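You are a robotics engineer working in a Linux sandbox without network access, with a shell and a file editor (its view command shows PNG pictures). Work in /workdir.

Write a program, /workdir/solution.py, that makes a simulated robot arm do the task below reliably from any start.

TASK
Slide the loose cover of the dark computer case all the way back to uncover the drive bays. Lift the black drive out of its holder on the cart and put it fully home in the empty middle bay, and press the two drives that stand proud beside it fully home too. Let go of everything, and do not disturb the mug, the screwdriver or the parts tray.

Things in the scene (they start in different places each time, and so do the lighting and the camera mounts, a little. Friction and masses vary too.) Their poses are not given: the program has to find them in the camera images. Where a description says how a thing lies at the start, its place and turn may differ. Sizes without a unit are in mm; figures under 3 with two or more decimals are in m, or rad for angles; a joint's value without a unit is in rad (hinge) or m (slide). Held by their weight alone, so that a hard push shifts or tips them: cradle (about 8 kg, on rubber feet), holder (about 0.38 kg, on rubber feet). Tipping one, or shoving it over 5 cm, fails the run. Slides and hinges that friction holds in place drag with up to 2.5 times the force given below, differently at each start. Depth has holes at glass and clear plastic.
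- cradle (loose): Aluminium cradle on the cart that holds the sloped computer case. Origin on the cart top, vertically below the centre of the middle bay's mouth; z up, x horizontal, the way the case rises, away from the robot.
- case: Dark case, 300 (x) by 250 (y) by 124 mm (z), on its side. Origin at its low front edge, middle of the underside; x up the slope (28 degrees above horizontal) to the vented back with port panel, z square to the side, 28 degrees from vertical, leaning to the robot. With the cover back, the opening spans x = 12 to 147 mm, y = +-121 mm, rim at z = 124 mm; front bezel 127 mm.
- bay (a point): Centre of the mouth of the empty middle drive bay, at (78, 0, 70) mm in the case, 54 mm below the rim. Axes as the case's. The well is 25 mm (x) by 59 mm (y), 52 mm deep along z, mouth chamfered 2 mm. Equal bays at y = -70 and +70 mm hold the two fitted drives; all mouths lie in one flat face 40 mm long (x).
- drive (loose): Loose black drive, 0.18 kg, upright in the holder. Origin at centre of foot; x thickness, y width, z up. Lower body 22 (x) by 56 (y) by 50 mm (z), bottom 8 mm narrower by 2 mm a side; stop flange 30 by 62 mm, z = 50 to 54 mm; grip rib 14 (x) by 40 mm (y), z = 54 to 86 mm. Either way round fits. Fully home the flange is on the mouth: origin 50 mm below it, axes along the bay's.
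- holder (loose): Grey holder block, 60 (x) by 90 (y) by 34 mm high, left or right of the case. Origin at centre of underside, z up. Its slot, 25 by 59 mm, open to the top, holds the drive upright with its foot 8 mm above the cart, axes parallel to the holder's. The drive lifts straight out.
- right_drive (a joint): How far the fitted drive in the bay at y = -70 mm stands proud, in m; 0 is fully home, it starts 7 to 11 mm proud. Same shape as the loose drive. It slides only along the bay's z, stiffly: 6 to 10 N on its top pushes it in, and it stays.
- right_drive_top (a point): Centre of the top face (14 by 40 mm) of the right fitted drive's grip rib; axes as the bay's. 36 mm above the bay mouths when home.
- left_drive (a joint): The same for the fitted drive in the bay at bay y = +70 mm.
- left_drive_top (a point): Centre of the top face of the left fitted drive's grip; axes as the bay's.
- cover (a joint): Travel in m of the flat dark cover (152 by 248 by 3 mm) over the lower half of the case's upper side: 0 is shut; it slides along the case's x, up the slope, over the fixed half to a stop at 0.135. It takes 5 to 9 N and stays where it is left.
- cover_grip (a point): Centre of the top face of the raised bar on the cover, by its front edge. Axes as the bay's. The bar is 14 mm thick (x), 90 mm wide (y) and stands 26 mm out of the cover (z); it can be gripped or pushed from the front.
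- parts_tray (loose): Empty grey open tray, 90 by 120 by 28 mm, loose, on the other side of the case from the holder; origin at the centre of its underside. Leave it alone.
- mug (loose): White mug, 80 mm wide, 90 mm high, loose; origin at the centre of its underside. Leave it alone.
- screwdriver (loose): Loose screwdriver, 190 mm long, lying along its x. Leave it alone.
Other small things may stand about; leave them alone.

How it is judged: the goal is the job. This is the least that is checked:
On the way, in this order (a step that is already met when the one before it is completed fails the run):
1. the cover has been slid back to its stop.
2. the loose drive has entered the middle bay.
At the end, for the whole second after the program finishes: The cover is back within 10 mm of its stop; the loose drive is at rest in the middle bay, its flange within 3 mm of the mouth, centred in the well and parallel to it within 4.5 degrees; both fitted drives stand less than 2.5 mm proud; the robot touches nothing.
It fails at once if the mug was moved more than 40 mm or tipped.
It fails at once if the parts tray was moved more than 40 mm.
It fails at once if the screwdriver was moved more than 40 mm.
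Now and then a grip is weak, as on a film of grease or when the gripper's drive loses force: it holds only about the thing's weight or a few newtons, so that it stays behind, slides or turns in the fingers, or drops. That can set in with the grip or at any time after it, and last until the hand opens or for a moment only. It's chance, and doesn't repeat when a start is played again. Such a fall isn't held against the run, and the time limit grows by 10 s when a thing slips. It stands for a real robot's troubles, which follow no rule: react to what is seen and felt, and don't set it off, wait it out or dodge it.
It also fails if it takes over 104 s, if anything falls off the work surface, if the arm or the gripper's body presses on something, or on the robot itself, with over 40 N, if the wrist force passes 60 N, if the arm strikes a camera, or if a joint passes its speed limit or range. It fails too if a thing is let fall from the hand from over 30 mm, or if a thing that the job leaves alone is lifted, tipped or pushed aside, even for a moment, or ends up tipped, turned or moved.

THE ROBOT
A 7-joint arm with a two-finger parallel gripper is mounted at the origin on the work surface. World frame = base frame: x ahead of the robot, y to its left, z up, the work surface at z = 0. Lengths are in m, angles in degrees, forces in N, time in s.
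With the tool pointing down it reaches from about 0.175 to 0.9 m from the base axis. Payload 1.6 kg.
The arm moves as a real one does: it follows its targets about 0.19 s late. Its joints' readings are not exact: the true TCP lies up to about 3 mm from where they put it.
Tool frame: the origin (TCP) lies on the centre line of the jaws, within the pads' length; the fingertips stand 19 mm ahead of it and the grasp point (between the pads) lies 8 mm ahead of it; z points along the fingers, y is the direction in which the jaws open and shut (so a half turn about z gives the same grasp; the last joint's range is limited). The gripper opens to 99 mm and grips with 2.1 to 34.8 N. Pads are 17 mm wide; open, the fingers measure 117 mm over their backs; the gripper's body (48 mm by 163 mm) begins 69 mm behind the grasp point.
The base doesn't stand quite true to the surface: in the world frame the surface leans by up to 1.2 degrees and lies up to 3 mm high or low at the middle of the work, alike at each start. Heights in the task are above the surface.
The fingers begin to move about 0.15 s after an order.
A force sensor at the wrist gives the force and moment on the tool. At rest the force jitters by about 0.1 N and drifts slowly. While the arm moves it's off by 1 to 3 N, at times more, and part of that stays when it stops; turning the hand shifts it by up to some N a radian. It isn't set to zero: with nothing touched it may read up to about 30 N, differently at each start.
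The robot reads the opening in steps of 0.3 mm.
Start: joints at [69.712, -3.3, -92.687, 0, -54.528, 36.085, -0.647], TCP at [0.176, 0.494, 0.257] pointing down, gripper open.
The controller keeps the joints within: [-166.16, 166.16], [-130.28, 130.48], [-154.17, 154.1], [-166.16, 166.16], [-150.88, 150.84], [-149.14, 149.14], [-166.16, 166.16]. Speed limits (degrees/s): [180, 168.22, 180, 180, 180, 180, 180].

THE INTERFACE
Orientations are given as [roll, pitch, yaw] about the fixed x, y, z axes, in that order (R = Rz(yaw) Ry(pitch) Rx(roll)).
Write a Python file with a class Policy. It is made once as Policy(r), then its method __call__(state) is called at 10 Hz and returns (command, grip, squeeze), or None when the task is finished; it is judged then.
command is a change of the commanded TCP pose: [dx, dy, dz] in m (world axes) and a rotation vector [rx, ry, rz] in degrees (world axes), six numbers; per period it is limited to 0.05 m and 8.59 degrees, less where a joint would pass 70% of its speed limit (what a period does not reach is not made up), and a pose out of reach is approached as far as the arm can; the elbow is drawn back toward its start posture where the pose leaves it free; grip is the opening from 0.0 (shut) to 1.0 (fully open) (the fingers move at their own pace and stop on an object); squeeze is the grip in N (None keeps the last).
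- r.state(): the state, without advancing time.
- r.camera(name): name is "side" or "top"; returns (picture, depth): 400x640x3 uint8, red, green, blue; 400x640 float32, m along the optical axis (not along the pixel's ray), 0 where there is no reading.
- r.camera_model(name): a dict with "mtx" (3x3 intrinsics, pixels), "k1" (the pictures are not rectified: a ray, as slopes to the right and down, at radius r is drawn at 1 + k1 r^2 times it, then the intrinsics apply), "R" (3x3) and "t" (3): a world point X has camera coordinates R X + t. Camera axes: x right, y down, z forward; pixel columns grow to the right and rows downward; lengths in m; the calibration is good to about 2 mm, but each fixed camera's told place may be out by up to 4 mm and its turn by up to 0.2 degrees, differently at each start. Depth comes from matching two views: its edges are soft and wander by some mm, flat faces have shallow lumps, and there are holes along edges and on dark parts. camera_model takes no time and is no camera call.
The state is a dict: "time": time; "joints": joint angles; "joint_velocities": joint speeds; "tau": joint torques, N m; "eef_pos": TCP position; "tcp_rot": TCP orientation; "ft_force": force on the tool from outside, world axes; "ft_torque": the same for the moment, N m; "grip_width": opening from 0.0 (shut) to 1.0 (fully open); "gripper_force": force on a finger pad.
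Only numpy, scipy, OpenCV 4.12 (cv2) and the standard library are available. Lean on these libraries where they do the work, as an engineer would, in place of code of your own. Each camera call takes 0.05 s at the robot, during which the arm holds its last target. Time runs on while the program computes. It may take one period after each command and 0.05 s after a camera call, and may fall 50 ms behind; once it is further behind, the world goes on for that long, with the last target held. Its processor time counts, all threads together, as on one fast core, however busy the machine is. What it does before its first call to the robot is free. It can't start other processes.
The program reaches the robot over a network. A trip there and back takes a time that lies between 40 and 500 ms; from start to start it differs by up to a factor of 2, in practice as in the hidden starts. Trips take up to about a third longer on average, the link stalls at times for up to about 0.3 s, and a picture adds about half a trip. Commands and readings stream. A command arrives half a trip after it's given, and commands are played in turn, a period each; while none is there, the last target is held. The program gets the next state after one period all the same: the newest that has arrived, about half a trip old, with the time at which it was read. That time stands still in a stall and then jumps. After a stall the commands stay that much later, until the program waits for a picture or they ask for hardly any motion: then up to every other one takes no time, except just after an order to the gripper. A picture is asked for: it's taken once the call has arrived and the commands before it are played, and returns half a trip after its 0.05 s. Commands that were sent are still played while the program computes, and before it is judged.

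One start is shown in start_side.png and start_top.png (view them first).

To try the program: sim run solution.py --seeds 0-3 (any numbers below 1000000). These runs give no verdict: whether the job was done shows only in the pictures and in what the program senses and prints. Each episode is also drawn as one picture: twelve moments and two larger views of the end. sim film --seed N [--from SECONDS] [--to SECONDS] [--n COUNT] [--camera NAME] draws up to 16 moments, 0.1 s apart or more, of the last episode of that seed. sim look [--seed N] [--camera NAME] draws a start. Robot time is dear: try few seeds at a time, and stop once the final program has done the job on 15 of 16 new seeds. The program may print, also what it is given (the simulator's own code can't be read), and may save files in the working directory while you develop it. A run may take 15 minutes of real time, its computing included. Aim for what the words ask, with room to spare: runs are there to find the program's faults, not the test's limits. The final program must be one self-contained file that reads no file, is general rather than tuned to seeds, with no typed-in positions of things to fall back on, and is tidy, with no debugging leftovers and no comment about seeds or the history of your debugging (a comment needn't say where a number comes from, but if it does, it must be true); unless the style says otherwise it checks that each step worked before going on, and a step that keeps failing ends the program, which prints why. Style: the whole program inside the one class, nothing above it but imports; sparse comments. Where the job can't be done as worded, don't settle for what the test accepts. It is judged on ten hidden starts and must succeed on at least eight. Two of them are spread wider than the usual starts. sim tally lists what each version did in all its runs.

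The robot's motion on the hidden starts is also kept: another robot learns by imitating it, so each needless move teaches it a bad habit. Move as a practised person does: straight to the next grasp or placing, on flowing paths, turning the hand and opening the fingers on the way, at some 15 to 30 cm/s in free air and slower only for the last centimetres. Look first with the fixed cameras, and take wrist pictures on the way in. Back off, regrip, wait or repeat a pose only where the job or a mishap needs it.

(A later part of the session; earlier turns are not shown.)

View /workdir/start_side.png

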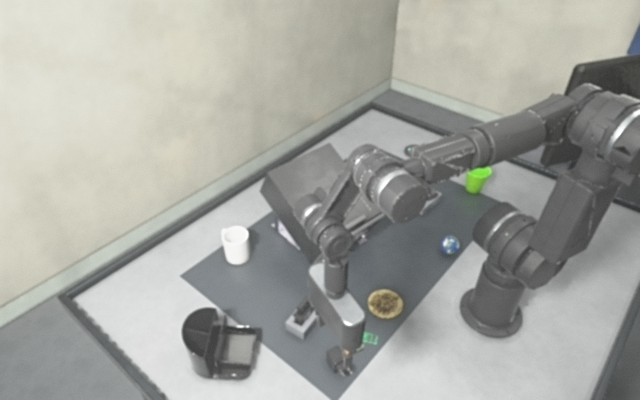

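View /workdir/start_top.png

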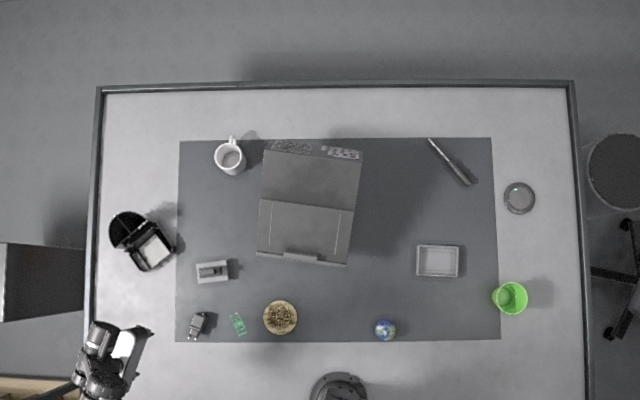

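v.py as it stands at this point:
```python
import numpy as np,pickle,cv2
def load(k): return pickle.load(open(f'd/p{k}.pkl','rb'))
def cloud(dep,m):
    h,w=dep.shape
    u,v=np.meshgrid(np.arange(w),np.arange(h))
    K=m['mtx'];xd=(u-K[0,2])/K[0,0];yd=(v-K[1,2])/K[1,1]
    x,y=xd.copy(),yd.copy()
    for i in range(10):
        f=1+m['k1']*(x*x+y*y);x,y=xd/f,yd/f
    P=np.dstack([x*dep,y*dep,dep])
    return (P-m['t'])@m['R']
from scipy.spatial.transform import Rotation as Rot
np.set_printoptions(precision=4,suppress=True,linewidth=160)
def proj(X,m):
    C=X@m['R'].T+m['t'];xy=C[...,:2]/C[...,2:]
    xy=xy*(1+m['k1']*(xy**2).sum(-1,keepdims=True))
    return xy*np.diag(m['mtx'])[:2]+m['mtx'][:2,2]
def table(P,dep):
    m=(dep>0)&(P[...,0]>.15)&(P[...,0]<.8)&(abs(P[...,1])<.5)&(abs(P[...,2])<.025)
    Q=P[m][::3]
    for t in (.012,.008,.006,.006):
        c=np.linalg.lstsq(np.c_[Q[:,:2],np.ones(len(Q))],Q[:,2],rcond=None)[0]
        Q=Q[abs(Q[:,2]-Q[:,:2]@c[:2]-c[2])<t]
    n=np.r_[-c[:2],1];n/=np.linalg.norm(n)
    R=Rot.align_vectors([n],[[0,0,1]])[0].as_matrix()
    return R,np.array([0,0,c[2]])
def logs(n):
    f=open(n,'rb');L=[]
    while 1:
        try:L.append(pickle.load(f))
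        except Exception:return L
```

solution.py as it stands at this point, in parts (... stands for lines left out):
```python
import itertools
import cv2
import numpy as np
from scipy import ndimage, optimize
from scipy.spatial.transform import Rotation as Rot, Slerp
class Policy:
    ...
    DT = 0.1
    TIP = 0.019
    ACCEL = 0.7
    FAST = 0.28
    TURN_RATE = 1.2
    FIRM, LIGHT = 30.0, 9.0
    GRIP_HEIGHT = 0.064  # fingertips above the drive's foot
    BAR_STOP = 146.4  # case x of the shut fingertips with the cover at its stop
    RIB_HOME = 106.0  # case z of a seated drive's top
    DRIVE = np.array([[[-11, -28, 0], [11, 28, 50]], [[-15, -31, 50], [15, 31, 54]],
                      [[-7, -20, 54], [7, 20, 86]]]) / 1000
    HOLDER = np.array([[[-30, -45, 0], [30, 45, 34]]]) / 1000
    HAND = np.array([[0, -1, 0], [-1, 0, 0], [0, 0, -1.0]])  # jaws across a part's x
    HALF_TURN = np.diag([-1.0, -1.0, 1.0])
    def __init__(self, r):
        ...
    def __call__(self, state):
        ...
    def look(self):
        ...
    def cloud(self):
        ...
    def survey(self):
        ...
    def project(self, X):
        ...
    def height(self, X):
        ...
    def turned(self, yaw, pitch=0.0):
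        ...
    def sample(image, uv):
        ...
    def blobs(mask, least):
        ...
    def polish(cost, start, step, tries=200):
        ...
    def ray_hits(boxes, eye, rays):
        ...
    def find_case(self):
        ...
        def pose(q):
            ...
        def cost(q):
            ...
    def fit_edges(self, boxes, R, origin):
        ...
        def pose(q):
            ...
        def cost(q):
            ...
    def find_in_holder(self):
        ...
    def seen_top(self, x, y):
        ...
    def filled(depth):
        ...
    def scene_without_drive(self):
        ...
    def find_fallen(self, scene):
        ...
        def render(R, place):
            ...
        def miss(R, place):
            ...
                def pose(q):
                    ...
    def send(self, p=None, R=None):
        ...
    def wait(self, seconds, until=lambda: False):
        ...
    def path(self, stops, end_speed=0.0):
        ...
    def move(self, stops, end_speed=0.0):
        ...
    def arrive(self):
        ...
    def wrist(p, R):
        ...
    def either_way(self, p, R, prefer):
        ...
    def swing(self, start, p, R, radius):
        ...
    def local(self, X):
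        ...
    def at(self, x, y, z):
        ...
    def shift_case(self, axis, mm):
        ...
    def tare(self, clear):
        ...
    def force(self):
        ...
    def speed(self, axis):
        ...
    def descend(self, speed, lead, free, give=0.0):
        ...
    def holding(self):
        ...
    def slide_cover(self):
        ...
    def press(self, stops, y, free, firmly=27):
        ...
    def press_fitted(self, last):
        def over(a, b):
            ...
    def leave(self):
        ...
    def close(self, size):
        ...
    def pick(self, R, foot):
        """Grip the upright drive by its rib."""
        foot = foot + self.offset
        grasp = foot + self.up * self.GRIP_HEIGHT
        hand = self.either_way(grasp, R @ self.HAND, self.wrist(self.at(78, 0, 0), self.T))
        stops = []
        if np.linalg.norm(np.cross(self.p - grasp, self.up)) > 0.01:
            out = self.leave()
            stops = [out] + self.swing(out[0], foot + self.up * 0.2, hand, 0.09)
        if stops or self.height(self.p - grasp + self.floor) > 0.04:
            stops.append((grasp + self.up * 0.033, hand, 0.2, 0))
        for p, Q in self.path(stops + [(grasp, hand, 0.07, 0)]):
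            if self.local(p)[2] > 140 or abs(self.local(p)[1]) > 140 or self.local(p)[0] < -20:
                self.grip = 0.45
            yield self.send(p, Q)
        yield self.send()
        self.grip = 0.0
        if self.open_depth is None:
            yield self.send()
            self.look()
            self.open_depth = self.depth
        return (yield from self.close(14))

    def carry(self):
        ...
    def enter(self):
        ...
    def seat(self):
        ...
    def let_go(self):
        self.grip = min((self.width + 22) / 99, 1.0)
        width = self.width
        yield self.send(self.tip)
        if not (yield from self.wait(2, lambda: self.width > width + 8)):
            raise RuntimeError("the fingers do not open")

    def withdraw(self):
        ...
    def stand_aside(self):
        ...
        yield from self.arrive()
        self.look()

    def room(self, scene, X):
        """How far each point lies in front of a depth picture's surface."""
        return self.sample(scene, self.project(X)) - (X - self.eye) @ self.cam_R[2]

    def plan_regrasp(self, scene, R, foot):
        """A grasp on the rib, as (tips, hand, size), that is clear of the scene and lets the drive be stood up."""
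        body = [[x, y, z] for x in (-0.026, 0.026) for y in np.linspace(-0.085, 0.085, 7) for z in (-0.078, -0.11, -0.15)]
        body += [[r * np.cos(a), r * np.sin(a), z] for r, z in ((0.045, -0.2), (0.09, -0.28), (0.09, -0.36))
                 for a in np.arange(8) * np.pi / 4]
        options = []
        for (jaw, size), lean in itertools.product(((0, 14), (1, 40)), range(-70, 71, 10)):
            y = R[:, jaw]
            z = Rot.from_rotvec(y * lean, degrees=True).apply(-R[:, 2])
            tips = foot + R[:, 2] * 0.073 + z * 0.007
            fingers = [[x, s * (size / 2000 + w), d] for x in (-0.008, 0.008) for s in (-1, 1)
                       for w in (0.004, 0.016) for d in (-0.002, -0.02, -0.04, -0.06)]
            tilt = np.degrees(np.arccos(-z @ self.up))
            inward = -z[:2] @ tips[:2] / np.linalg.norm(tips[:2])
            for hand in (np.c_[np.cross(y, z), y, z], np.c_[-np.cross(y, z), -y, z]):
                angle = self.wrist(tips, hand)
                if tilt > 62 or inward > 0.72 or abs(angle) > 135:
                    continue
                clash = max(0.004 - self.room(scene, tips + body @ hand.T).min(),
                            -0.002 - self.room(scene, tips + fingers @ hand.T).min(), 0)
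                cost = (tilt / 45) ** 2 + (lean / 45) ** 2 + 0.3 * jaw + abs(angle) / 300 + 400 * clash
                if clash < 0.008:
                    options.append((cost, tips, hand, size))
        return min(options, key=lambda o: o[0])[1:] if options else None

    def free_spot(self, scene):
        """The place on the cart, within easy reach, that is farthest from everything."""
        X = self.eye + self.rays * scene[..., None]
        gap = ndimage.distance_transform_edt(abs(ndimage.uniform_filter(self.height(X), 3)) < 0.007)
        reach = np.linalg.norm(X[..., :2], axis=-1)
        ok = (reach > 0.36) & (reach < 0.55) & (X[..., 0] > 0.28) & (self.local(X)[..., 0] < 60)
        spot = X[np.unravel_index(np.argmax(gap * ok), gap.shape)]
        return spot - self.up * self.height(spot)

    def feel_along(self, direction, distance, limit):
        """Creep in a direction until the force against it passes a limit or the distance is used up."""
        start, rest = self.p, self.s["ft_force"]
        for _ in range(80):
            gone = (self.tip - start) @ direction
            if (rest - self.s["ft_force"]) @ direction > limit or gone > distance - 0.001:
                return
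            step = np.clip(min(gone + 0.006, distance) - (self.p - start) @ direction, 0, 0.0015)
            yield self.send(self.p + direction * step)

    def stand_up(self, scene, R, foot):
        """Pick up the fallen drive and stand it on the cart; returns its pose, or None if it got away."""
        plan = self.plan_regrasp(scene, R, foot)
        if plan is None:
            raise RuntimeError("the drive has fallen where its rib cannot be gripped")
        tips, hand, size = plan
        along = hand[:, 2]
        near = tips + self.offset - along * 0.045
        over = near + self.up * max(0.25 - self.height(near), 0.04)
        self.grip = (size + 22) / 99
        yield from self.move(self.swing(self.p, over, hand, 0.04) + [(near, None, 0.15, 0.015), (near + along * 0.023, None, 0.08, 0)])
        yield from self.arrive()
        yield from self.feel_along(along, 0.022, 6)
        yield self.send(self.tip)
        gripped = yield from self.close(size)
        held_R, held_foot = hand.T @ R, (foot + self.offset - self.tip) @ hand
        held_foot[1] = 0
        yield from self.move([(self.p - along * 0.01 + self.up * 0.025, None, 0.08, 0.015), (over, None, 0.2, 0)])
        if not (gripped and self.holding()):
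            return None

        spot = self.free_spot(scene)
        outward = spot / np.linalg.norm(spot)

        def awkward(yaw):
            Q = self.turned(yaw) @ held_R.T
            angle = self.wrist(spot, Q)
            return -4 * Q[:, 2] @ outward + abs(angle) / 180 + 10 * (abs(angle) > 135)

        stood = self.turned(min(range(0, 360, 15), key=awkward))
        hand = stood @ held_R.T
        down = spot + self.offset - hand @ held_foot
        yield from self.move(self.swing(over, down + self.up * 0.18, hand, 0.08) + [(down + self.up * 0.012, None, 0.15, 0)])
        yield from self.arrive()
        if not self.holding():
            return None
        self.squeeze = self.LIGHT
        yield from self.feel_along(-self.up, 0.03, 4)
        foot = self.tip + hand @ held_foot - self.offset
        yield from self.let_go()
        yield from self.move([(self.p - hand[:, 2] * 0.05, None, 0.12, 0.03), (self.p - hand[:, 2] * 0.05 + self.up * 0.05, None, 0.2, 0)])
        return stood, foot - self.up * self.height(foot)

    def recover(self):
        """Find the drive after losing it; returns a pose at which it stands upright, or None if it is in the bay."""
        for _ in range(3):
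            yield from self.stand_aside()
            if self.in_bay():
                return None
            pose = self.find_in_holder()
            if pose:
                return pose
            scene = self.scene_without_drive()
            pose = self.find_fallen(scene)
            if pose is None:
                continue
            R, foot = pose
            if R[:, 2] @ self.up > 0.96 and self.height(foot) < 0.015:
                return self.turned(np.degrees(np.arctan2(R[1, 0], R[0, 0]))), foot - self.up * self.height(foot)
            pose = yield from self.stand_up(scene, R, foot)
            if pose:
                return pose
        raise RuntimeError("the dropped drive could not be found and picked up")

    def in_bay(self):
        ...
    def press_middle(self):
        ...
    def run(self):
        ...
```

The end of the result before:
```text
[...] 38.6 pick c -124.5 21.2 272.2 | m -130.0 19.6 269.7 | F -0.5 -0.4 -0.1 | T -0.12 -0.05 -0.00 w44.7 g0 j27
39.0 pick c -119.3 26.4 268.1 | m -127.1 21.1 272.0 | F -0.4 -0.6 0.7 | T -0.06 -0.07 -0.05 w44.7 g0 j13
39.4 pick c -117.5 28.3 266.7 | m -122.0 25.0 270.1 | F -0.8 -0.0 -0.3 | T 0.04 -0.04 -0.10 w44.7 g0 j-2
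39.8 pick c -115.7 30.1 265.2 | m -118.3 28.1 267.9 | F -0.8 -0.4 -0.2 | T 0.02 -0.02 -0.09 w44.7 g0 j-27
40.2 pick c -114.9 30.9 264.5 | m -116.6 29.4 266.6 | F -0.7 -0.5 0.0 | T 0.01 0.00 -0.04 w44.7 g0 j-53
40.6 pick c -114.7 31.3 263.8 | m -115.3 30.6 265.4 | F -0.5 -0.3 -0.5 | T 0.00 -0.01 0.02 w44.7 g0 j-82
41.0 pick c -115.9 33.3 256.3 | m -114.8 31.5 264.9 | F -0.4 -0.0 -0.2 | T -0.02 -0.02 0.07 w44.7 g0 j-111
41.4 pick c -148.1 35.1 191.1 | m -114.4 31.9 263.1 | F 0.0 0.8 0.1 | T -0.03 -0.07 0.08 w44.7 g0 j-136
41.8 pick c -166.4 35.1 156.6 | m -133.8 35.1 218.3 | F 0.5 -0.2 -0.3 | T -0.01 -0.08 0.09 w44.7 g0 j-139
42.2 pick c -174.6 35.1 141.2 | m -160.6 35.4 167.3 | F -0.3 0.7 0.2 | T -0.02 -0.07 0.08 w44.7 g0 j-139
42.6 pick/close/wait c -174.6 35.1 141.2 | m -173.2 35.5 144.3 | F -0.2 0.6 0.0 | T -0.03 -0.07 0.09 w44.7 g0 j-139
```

```bash
cd /workdir; python3 - <<'E'
s=open('solution.py').read()
a=s.index("    def plan_regrasp");b=s.index("    def free_spot")
s=s[:a]+'''    def plan_regrasp(self, scene, R, rib):
        """A grasp on the rib, clear of the scene, from which the drive can be stood up.

        The hand may be askew, since the pads square the drive as they shut.
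        Returns the hand's orientation, the drive's in the hand, the width gripped and the opening.
        """
        body = [[x, y, z] for x in (-0.026, 0.026) for y in np.linspace(-0.085, 0.085, 7) for z in (-0.078, -0.11, -0.15)]
        body += [[r * np.cos(a), r * np.sin(a), z] for r, z in ((0.045, -0.2), (0.09, -0.28), (0.09, -0.36))
                 for a in np.arange(8) * np.pi / 4]
        options = []
        for twist, roll in itertools.product((0, -15, 15, -30, 30), (0, -20, 20)):
            askew = Rot.from_rotvec([self.up * twist, R[:, 2] * roll], degrees=True).as_matrix()
            Q = askew[0] @ askew[1] @ R
            for (jaw, size), lean in itertools.product(((0, 14), (1, 40)), range(-60, 71, 10)):
                y = Q[:, jaw]
                z = Rot.from_rotvec(y * lean, degrees=True).apply(-Q[:, 2])
                tilt = np.degrees(np.arccos(-z @ self.up))
                if tilt > 62 or -z[:2] @ rib[:2] > 0.72 * np.linalg.norm(rib[:2]):
                    continue
                opening = size + 22 + 0.4 * (abs(twist) + abs(roll))
                fingers = [[x, s * (opening / 2000 + w), d] for x in (-0.008, 0.008) for s in (-1, 1)
                           for w in (-0.007, 0.005) for d in (-0.002, -0.02, -0.04, -0.06)]
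                tips, hand = rib + z * 0.007, np.c_[np.cross(y, z), y, z]
                clash = max(0.004 - self.room(scene, tips + body @ hand.T).min(),
                            -0.002 - self.room(scene, tips + fingers @ hand.T).min(), 0)
                if clash < 0.008:
                    hand = self.either_way(tips, hand, 0)
                    cost = (tilt / 45) ** 2 + (lean / 45) ** 2 + 0.3 * jaw + (abs(twist) + 1.5 * abs(roll)) / 25
                    options.append((cost + 400 * clash, hand, hand.T @ Q, size, opening))
        return min(options, key=lambda o: o[0])[1:] if options else None

'''+s[b:]
s=s.replace("plan = self.plan_regrasp(scene, R, foot)","rib = foot + R[:, 2] * 0.073\n        plan = self.plan_regrasp(scene, R, rib)")
s=s.replace("tips, hand, size = plan","hand, held_R, size, opening = plan")
s=s.replace("near = tips + self.offset - along * 0.045","near = rib + self.offset - along * 0.038")
s=s.replace("self.grip = (size + 22) / 99","self.grip = opening / 99")
s=s.replace("""        held_R, held_foot = hand.T @ R, (foot + self.offset - self.tip) @ hand
        held_foot[1] = 0
""","""        held_foot = (rib + self.offset - self.tip) @ hand * [1, 0, 1] - held_R[:, 2] * 0.073
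""")
s=s.replace("R @ self.HAND, self.wrist(self.at(78, 0, 0), self.T))","R @ self.HAND, self.wrist(self.p, self.R))")
open('solution.py','w').write(s)
s=open('drop.txt').read()
s=s.replace("r[0].round(3),r[1][:,2].round(2),r[2],s.wrist(r[0],r[1])","r[0][:,2].round(2),r[1][:,2].round(2),r[2:]").replace("r[0].round(2).T,","r[0].round(2).T.tolist(),")
open('drop.txt','w').write(s)
E
(cat solution.py wrap.txt drop.txt; echo "DROPS=[260]") > exp.py; sim run exp.py --seeds 11; (cat solution.py wrap.txt drop.txt; echo "DROPS=[150,70,1]") > exp.py; sim run exp.py --seeds 12-14
```

```text
seed 11: ran (22.27 s, 1.06 s of it while the program computed)
  peaks (forces smoothed over 0.04 s; joint_speed as a share of its limit): {'wrist_N': 39.23, 'joint_speed': 0.52}
  printed:
    log 13
    fallen [[0.02, -0.1, -0.99], [0.87, 0.49, -0.03], [0.49, -0.87, 0.1]] [0.441 0.106 0.002] [-56. 196.  10.] 2.5947147439999996
    Giving up: the drive has fallen where its rib cannot be gripped
     slide_cover@0.0(-227,538,369) press_fitted/press@6.2(146,1,140) pick@12.1(78,70,106) pick/close@14.9(-115,299,129) carry@15.5(-119,299,120) recover/stand_aside@17.3(10,194,263) @19.6(-176,332,380) 
     offset [ 3.7  0.  -0.3] tops [np.float64(105.2), np.float64(50.9), np.float64(107.9)] 154.0
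seed 11 drawn, picture: /workdir/pics/film_28_11.png
1 run
seed 12: ran (51.33 s, 1.21 s of it while the program computed)
  peaks (forces smoothed over 0.04 s; joint_speed as a share of its limit): {'wrist_N': 37.65, 'joint_speed': 0.5}
  printed:
    log 15
    fallen [[-0.11, 0.01, -0.99], [0.82, -0.56, -0.09], [-0.56, -0.83, 0.05]] [ 0.406 -0.042  0.007] [-126. -163.   56.] 2.9341468170000002
    plan [ 0.35  0.64 -0.68] [ 0.64 -0.   -0.77] (40, 62.0)
     slide_cover@0.0(-276,346,389) press_fitted/press@5.2(146,0,139) pick@11.4(78,-69,106) pick/close@14.2(-8,-338,72) carry@14.7(-12,-338,64) recover/stand_aside@17.1(78,-90,224) recover/stand_up@19.8(-171,-425,377) pick@37.0(-172,-436,195) pick/close@39.8(-164,-434,159) carry@40.3(-174,-434,141) enter@43.9(78,-0,157) seat@46.3(78,0,121) let_go@47.7(78,-0,85) withdraw@48.2(81,1,85) @49.6(12,2,250) 
     offset [-2.6 -0.  -1.9] tops [np.float64(106.0), np.float64(105.0), np.float64(106.4)] 155.0
seed 13: ran (22.31 s, 1.07 s of it while the program computed)
  peaks (forces smoothed over 0.04 s; joint_speed as a share of its limit): {'wrist_N': 39.58, 'joint_speed': 0.27}
  printed:
    log 16
    fallen [[0.89, 0.01, 0.45], [-0.44, 0.16, 0.88], [-0.06, -0.99, 0.15]] [0.551 0.07  0.099] [ 26. -13.  76.] 2.6017417419999997
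    Giving up: the drive has fallen where its rib cannot be gripped
     slide_cover@0.0(-274,377,391) press_fitted/press@5.2(146,1,139) pick@11.0(78,-69,106) pick/close@13.5(-34,-327,103) carry@14.2(-45,-328,82) recover/stand_aside@16.8(79,-12,211) @19.7(-205,-398,346) 
     offset [-3.7 -0.   0.1] tops [np.float64(107.1), np.float64(47.2), np.float64(107.8)] 152.7
seed 14: ran (24.19 s, 1.17 s of it while the program computed)
  peaks (forces smoothed over 0.04 s; joint_speed as a share of its limit): {'wrist_N': 37.18, 'joint_speed': 0.5}
  printed:
    log 14
    fallen [[0.84, 0.2, 0.51], [-0.53, 0.06, 0.85], [0.14, -0.98, 0.15]] [0.497 0.021 0.094] [ 17. -27.  75.] 2.9373496510000003
    Giving up: the drive has fallen where its rib cannot be gripped
     slide_cover@0.0(-137,488,317) press_fitted/press@5.5(146,0,140) pick@11.4(78,70,106) pick/close@14.2(-39,340,85) carry@14.6(-42,340,80) withdraw@17.7(78,2,162) recover/stand_aside@18.9(20,0,244) @21.5(-142,279,353) 
     offset [ 0.8 -0.  -1.8] tops [np.float64(106.0), np.float64(52.6), np.float64(106.6)] 152.9
seed 12 drawn, picture: /workdir/pics/film_31_12.png
seed 13 drawn, picture: /workdir/pics/film_31_13.png
seed 14 drawn, picture: /workdir/pics/film_31_14.png
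3 run
```

```bash
cd /workdir; cat > an6.py <<'E'
from v import *
import itertools,sys,glob
from solution import Policy
def restore(k):
    d=pickle.load(open(sorted(glob.glob(f'd/I{k}_*'))[int(sys.argv[1]) if 0 else -1],'rb'));p=Policy(None);p.__dict__.update(d)
    uv = np.dstack(np.meshgrid(np.arange(640.0), np.arange(400.0))).reshape(-1, 1, 2)
    xy = cv2.undistortPoints(uv, p.mtx, np.array([p.k1, 0, 0, 0])).reshape(400, 640, 2)
    p.rays = np.dstack([xy, np.ones((400, 640))]) @ p.cam_R
    return p
if __name__=='__main__':
  ims=[]
  for k in map(int,sys.argv[1:]):
    p=restore(k);sc=p.scene_without_drive();R,f=p.find_fallen(sc)
    r=p.plan_regrasp(sc,R,f+R[:,2]*.073)
    print(k,(p.C.T@R).T.round(2).tolist(),p.local(f+p.offset).round(),r and (r[0][:,2].round(2),r[1][:,2].round(2),r[2:]))
    u,v=p.project(f+R[:,2]*.04).astype(int)
    g=cv2.cvtColor(np.clip((np.exp(p.gray)-30)*1.8,0,255).astype('u1'),cv2.COLOR_GRAY2BGR)
    z=cv2.applyColorMap(np.clip((sc-p.filled(p.depth)+.01)/.08*255,0,255).astype('u1'),cv2.COLORMAP_TURBO)
    A=[cv2.resize(a[v-35:v+35,u-50:u+50],None,fx=5,fy=5,interpolation=cv2.INTER_CUBIC) for a in(g,g,z)]
    for b in p.DRIVE:
        c=np.array(list(itertools.product(*b.T)));q=((p.project(c@R.T+f)-[u-50,v-35]+.5)*5).astype(int)
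        for i in range(8):
            for j in(1,2,4):
                if i&j==0:cv2.line(A[1],tuple(q[i]),tuple(q[i|j]),(0,0,255))
    ims.append(np.hstack(A))
  cv2.imwrite('a.png',np.vstack(ims))
E
python3 an6.py 12 13 14 16
```

View /workdir/a.png

```text
12 [[0.9, 0.03, -0.44], [0.44, -0.09, 0.9], [-0.01, -1.0, -0.09]] [-94.  92.  56.] (array([ 0.54,  0.55, -0.64]), array([ 0.77,  0.  , -0.64]), (14, 50.0))
13 [[-0.44, -0.1, -0.89], [0.67, 0.62, -0.4], [0.6, -0.77, -0.2]] [-53. 196.  10.] None
14 [[1.0, 0.08, 0.03], [-0.04, 0.14, 0.99], [0.08, -0.99, 0.14]] [ 18. -27.  73.] None
16 [[0.99, 0.1, -0.04], [0.02, 0.13, 0.99], [0.1, -0.99, 0.13]] [ 22. -13.  76.] None
```

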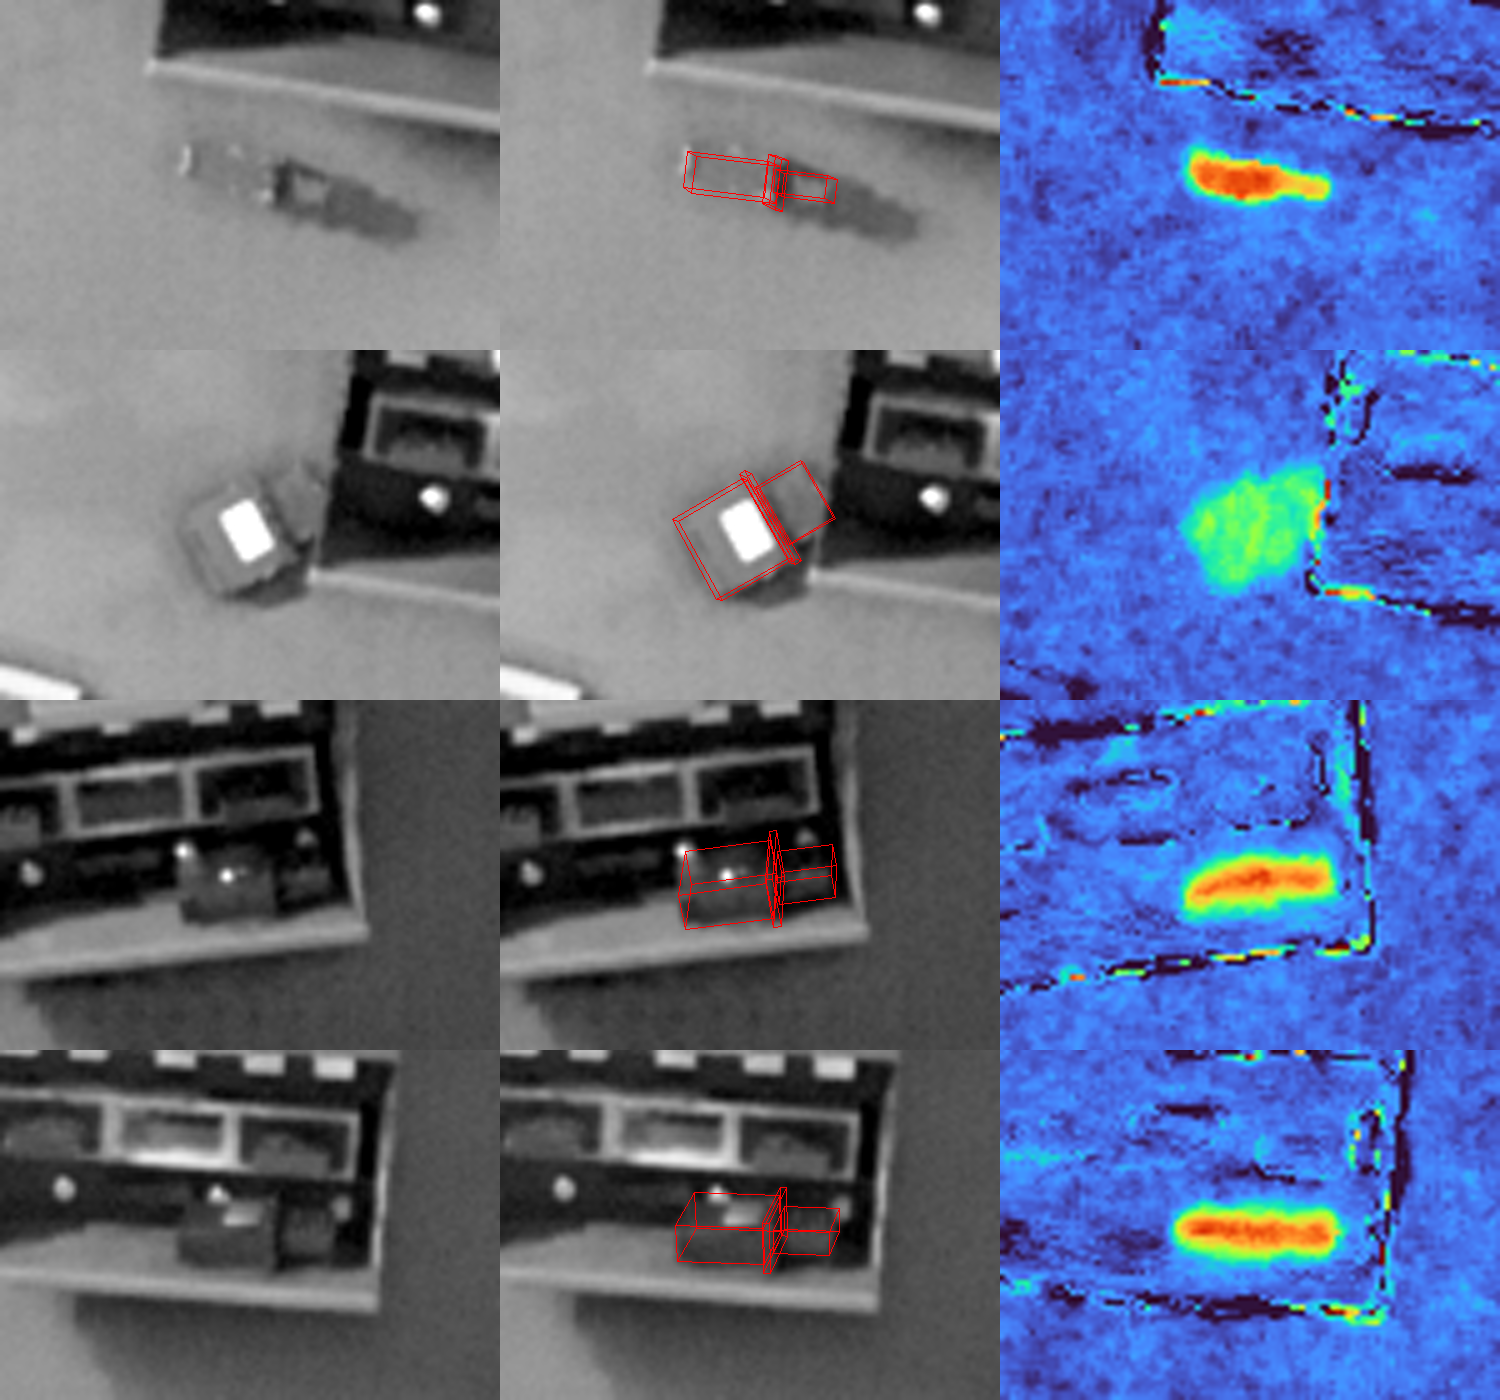

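```bash
cd /workdir; python3 - <<'E'
s=open('solution.py').read()
a=s.index("    def plan_regrasp");b=s.index("    def free_spot")
s=s[:a]+'''    def plan_regrasp(self, scene, R, foot):
        """A grasp on the fallen drive that is clear of the scene.

        The hand may be askew, since the pads square the drive as they shut. Returns the hand's
        orientation, the drive's in the hand, the place gripped in the drive, its width and the opening.
        """
        body = [[x, y, z] for x in (-0.026, 0.026) for y in np.linspace(-0.085, 0.085, 7) for z in (-0.078, -0.11, -0.15)]
        body += [[r * np.cos(a), r * np.sin(a), z] for r, z in ((0.045, -0.2), (0.09, -0.28), (0.09, -0.36))
                 for a in np.arange(8) * np.pi / 4]
        body = np.array(body)
        finger = np.array([[x, y, z] for x in (-0.008, 0.008) for y, z in
                           ((0, 0), (0.005, 0), (0, -0.02), (0.007, -0.02), (0.009, -0.04), (0.009, -0.06))])
        # Jaw axis, place along the drive, width, reach of the drive round that place, cost.
        grips = ((0, 0.073, 14, (0.020, 0.013), 0), (1, 0.073, 40, (0.007, 0.013), 0.3),
                 (0, 0.028, 22, (0.028, 0.028), 1), (1, 0.028, 56, (0.011, 0.028), 1), (2, 0.043, 86, (0.007, 0.020), 4))
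        options = []
        for twist, roll in itertools.product((0, -15, 15, -30, 30), (0, -20, 20)):
            askew = Rot.from_rotvec([self.up * twist, R[:, 2] * roll], degrees=True).as_matrix()
            Q, skew = askew[0] @ askew[1] @ R, abs(twist) + abs(roll)
            for (jaw, place, size, extent, penalty), lean in itertools.product(grips, np.radians(range(0, 360, 15))):
                y, (a, b) = Q[:, jaw], np.delete(np.eye(3), jaw, 0)
                inward = np.sin(lean) * a - np.cos(lean) * b
                z = Q @ inward
                tilt = np.degrees(np.arccos(-z @ self.up))
                upright = inward[2] < -0.3
                if tilt > 62 or -z[:2] @ foot[:2] > 0.72 * np.linalg.norm(foot[:2]) or (size in (14, 40) and inward[2] > 0.3):
                    continue
                spot = np.array([0, 0, place]) - (a * np.sin(lean) * max(extent[0] - 0.012, 0)
                                                  - b * np.cos(lean) * max(extent[1] - 0.013, 0))
                tips, hand = foot + R @ spot + z * 0.007, np.array([np.cross(y, z), y, z]).T
                if self.room(scene, tips + body @ hand.T).min() < 0.001:
                    continue
                for spare in (22, 12):
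                    opening = min(size + spare + 0.4 * skew, 99)
                    one = finger + [0, opening / 2000, 0]
                    clash = max(-self.room(scene, tips + np.vstack([one, one * [1, -1, 1]]) @ hand.T).min(), 0)
                    cost = ((tilt / 45) ** 2 + (3 * (1 + inward[2]) if upright else 5) + penalty
                            + skew / 20 + 10 / spare + 400 * clash)
                    if clash < 0.009:
                        options.append((cost, hand, Q, spot, size, opening))
        if not options:
            raise RuntimeError("the drive has fallen where it cannot be gripped")
        _, hand, Q, spot, size, opening = min(options, key=lambda o: o[0])
        hand = self.either_way(foot, hand, 0)
        return hand, hand.T @ Q, spot, size, opening

'''+s[b:]
a=s.index("    def stand_up");b=s.index("    def recover")
s=s[:a]+'''    def stand_up(self, scene, R, foot):
        """Move the fallen drive into the open; returns its pose if it could be left standing."""
        hand, held_R, spot, size, opening = self.plan_regrasp(scene, R, foot)
        along, grasp = hand[:, 2], foot + R @ spot + self.offset
        near = grasp - along * 0.045
        over = near + self.up * max(0.25 - self.height(near), 0.04)
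        self.grip = opening / 99
        yield from self.move(self.swing(self.p, over, hand, 0.04)
                             + [(near, None, 0.15, 0.015), (near + along * 0.022, None, 0.08, 0)])
        yield from self.arrive()
        yield from self.feel_along(along, 0.03, 6)
        yield self.send(self.tip)
        gripped = yield from self.close(size)
        held_foot = (grasp - self.tip) @ hand * [1, 0, 1] - held_R @ spot
        inside = self.height(grasp) > 0.06
        out = self.at(55, *self.local(self.p)[1:]) + self.C[:, 2] * 0.03 if inside else self.p - along * 0.03
        yield from self.move([(self.p + self.up * 0.008, None, 0.05, 0.008), (out + self.up * 0.015, None, 0.08, 0.02),
                              (out + self.up * (0.27 - self.height(out)), None, 0.2, 0)])
        if not (gripped and self.holding()):
            return None

        # Stand it on its foot if the hand can stay above the cart, else lay it on the side facing away from the hand.
        approach = held_R[2]
        axis = 2 if approach[2] < -0.3 else np.argmax(abs(approach[:2]))
        rest = Rot.align_vectors([[0, 0, -1]], [np.eye(3)[axis] * np.sign(approach[axis])])[0].as_matrix()
        place = self.free_spot(scene)

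        def awkward(yaw):
            Q = self.turned(yaw) @ rest @ held_R.T
            angle = self.wrist(place, Q)
            if axis < 2:
                return (self.turned(yaw) @ rest)[:, 2] @ place + 10 * (abs(angle) > 135)
            return -8 * Q[:, 2] @ place + abs(angle) / 180 + 10 * (abs(angle) > 135)

        R = self.turned(min(range(0, 360, 15), key=awkward)) @ rest
        hand = R @ held_R.T
        foot = place if axis == 2 else place - R[:, 2] * 0.04 + self.up * self.DRIVE[1, 1, axis]
        down = foot + self.offset - hand @ held_foot
        yield from self.move(self.swing(self.p, down + self.up * 0.2, hand, 0.08) + [(down + self.up * 0.012, None, 0.15, 0)])
        yield from self.arrive()
        if not self.holding():
            return None
        self.squeeze = self.LIGHT
        yield from self.feel_along(-self.up, 0.03, 4)
        foot = self.tip + hand @ held_foot - self.offset
        yield from self.let_go()
        back = self.p - hand[:, 2] * 0.05
        yield from self.move([(back, None, 0.12, 0.03), (back + self.up * 0.06, None, 0.2, 0)])
        return (R, foot - self.up * self.height(foot)) if axis == 2 else None

'''+s[b:]
s=s.replace('''        self.grip = min((self.width + 22) / 99, 1.0)
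        width = self.width
''','''        width = self.width
        self.grip = min((width + 22) / 99, 1.0)
''')
open('solution.py','w').write(s)
s=open('an6.py').read()
s=s.replace("    r=p.plan_regrasp(sc,R,f+R[:,2]*.073)","""    import time;t=time.process_time()
    try:r=p.plan_regrasp(sc,R,f)
    except RuntimeError:r=None
    print(time.process_time()-t)""")
open('an6.py','w').write(s)
E
python3 an6.py 12 13 14 16
```

```text
0.10778688700000005
12 [[0.9, 0.03, -0.44], [0.44, -0.09, 0.9], [-0.01, -1.0, -0.09]] [-94.  92.  56.] (array([ 0.54,  0.61, -0.58]), array([ 0.71,  0.  , -0.71]), (array([0.    , 0.0057, 0.073 ]), 14, 50.0))
0.10679866000000082
13 [[-0.44, -0.1, -0.89], [0.67, 0.62, -0.4], [0.6, -0.77, -0.2]] [-53. 196.  10.] (array([ 0.02, -0.1 , -0.99]), array([-1.,  0., -0.]), (array([0.   , 0.   , 0.028]), 56, 68.0))
0.14605284399999974
14 [[1.0, 0.08, 0.03], [-0.04, 0.14, 0.99], [0.08, -0.99, 0.14]] [ 18. -27.  73.] (array([ 0.14,  0.82, -0.56]), array([-0.5 , -0.  , -0.87]), (array([0.   , 0.004, 0.073]), 14, 26.0))
0.13621693300000004
16 [[0.99, 0.1, -0.04], [0.02, 0.13, 0.99], [0.1, -0.99, 0.13]] [ 22. -13.  76.] (array([ 0.28,  0.77, -0.57]), array([-0.5 , -0.  , -0.87]), (array([0.   , 0.004, 0.073]), 14, 26.0))
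```

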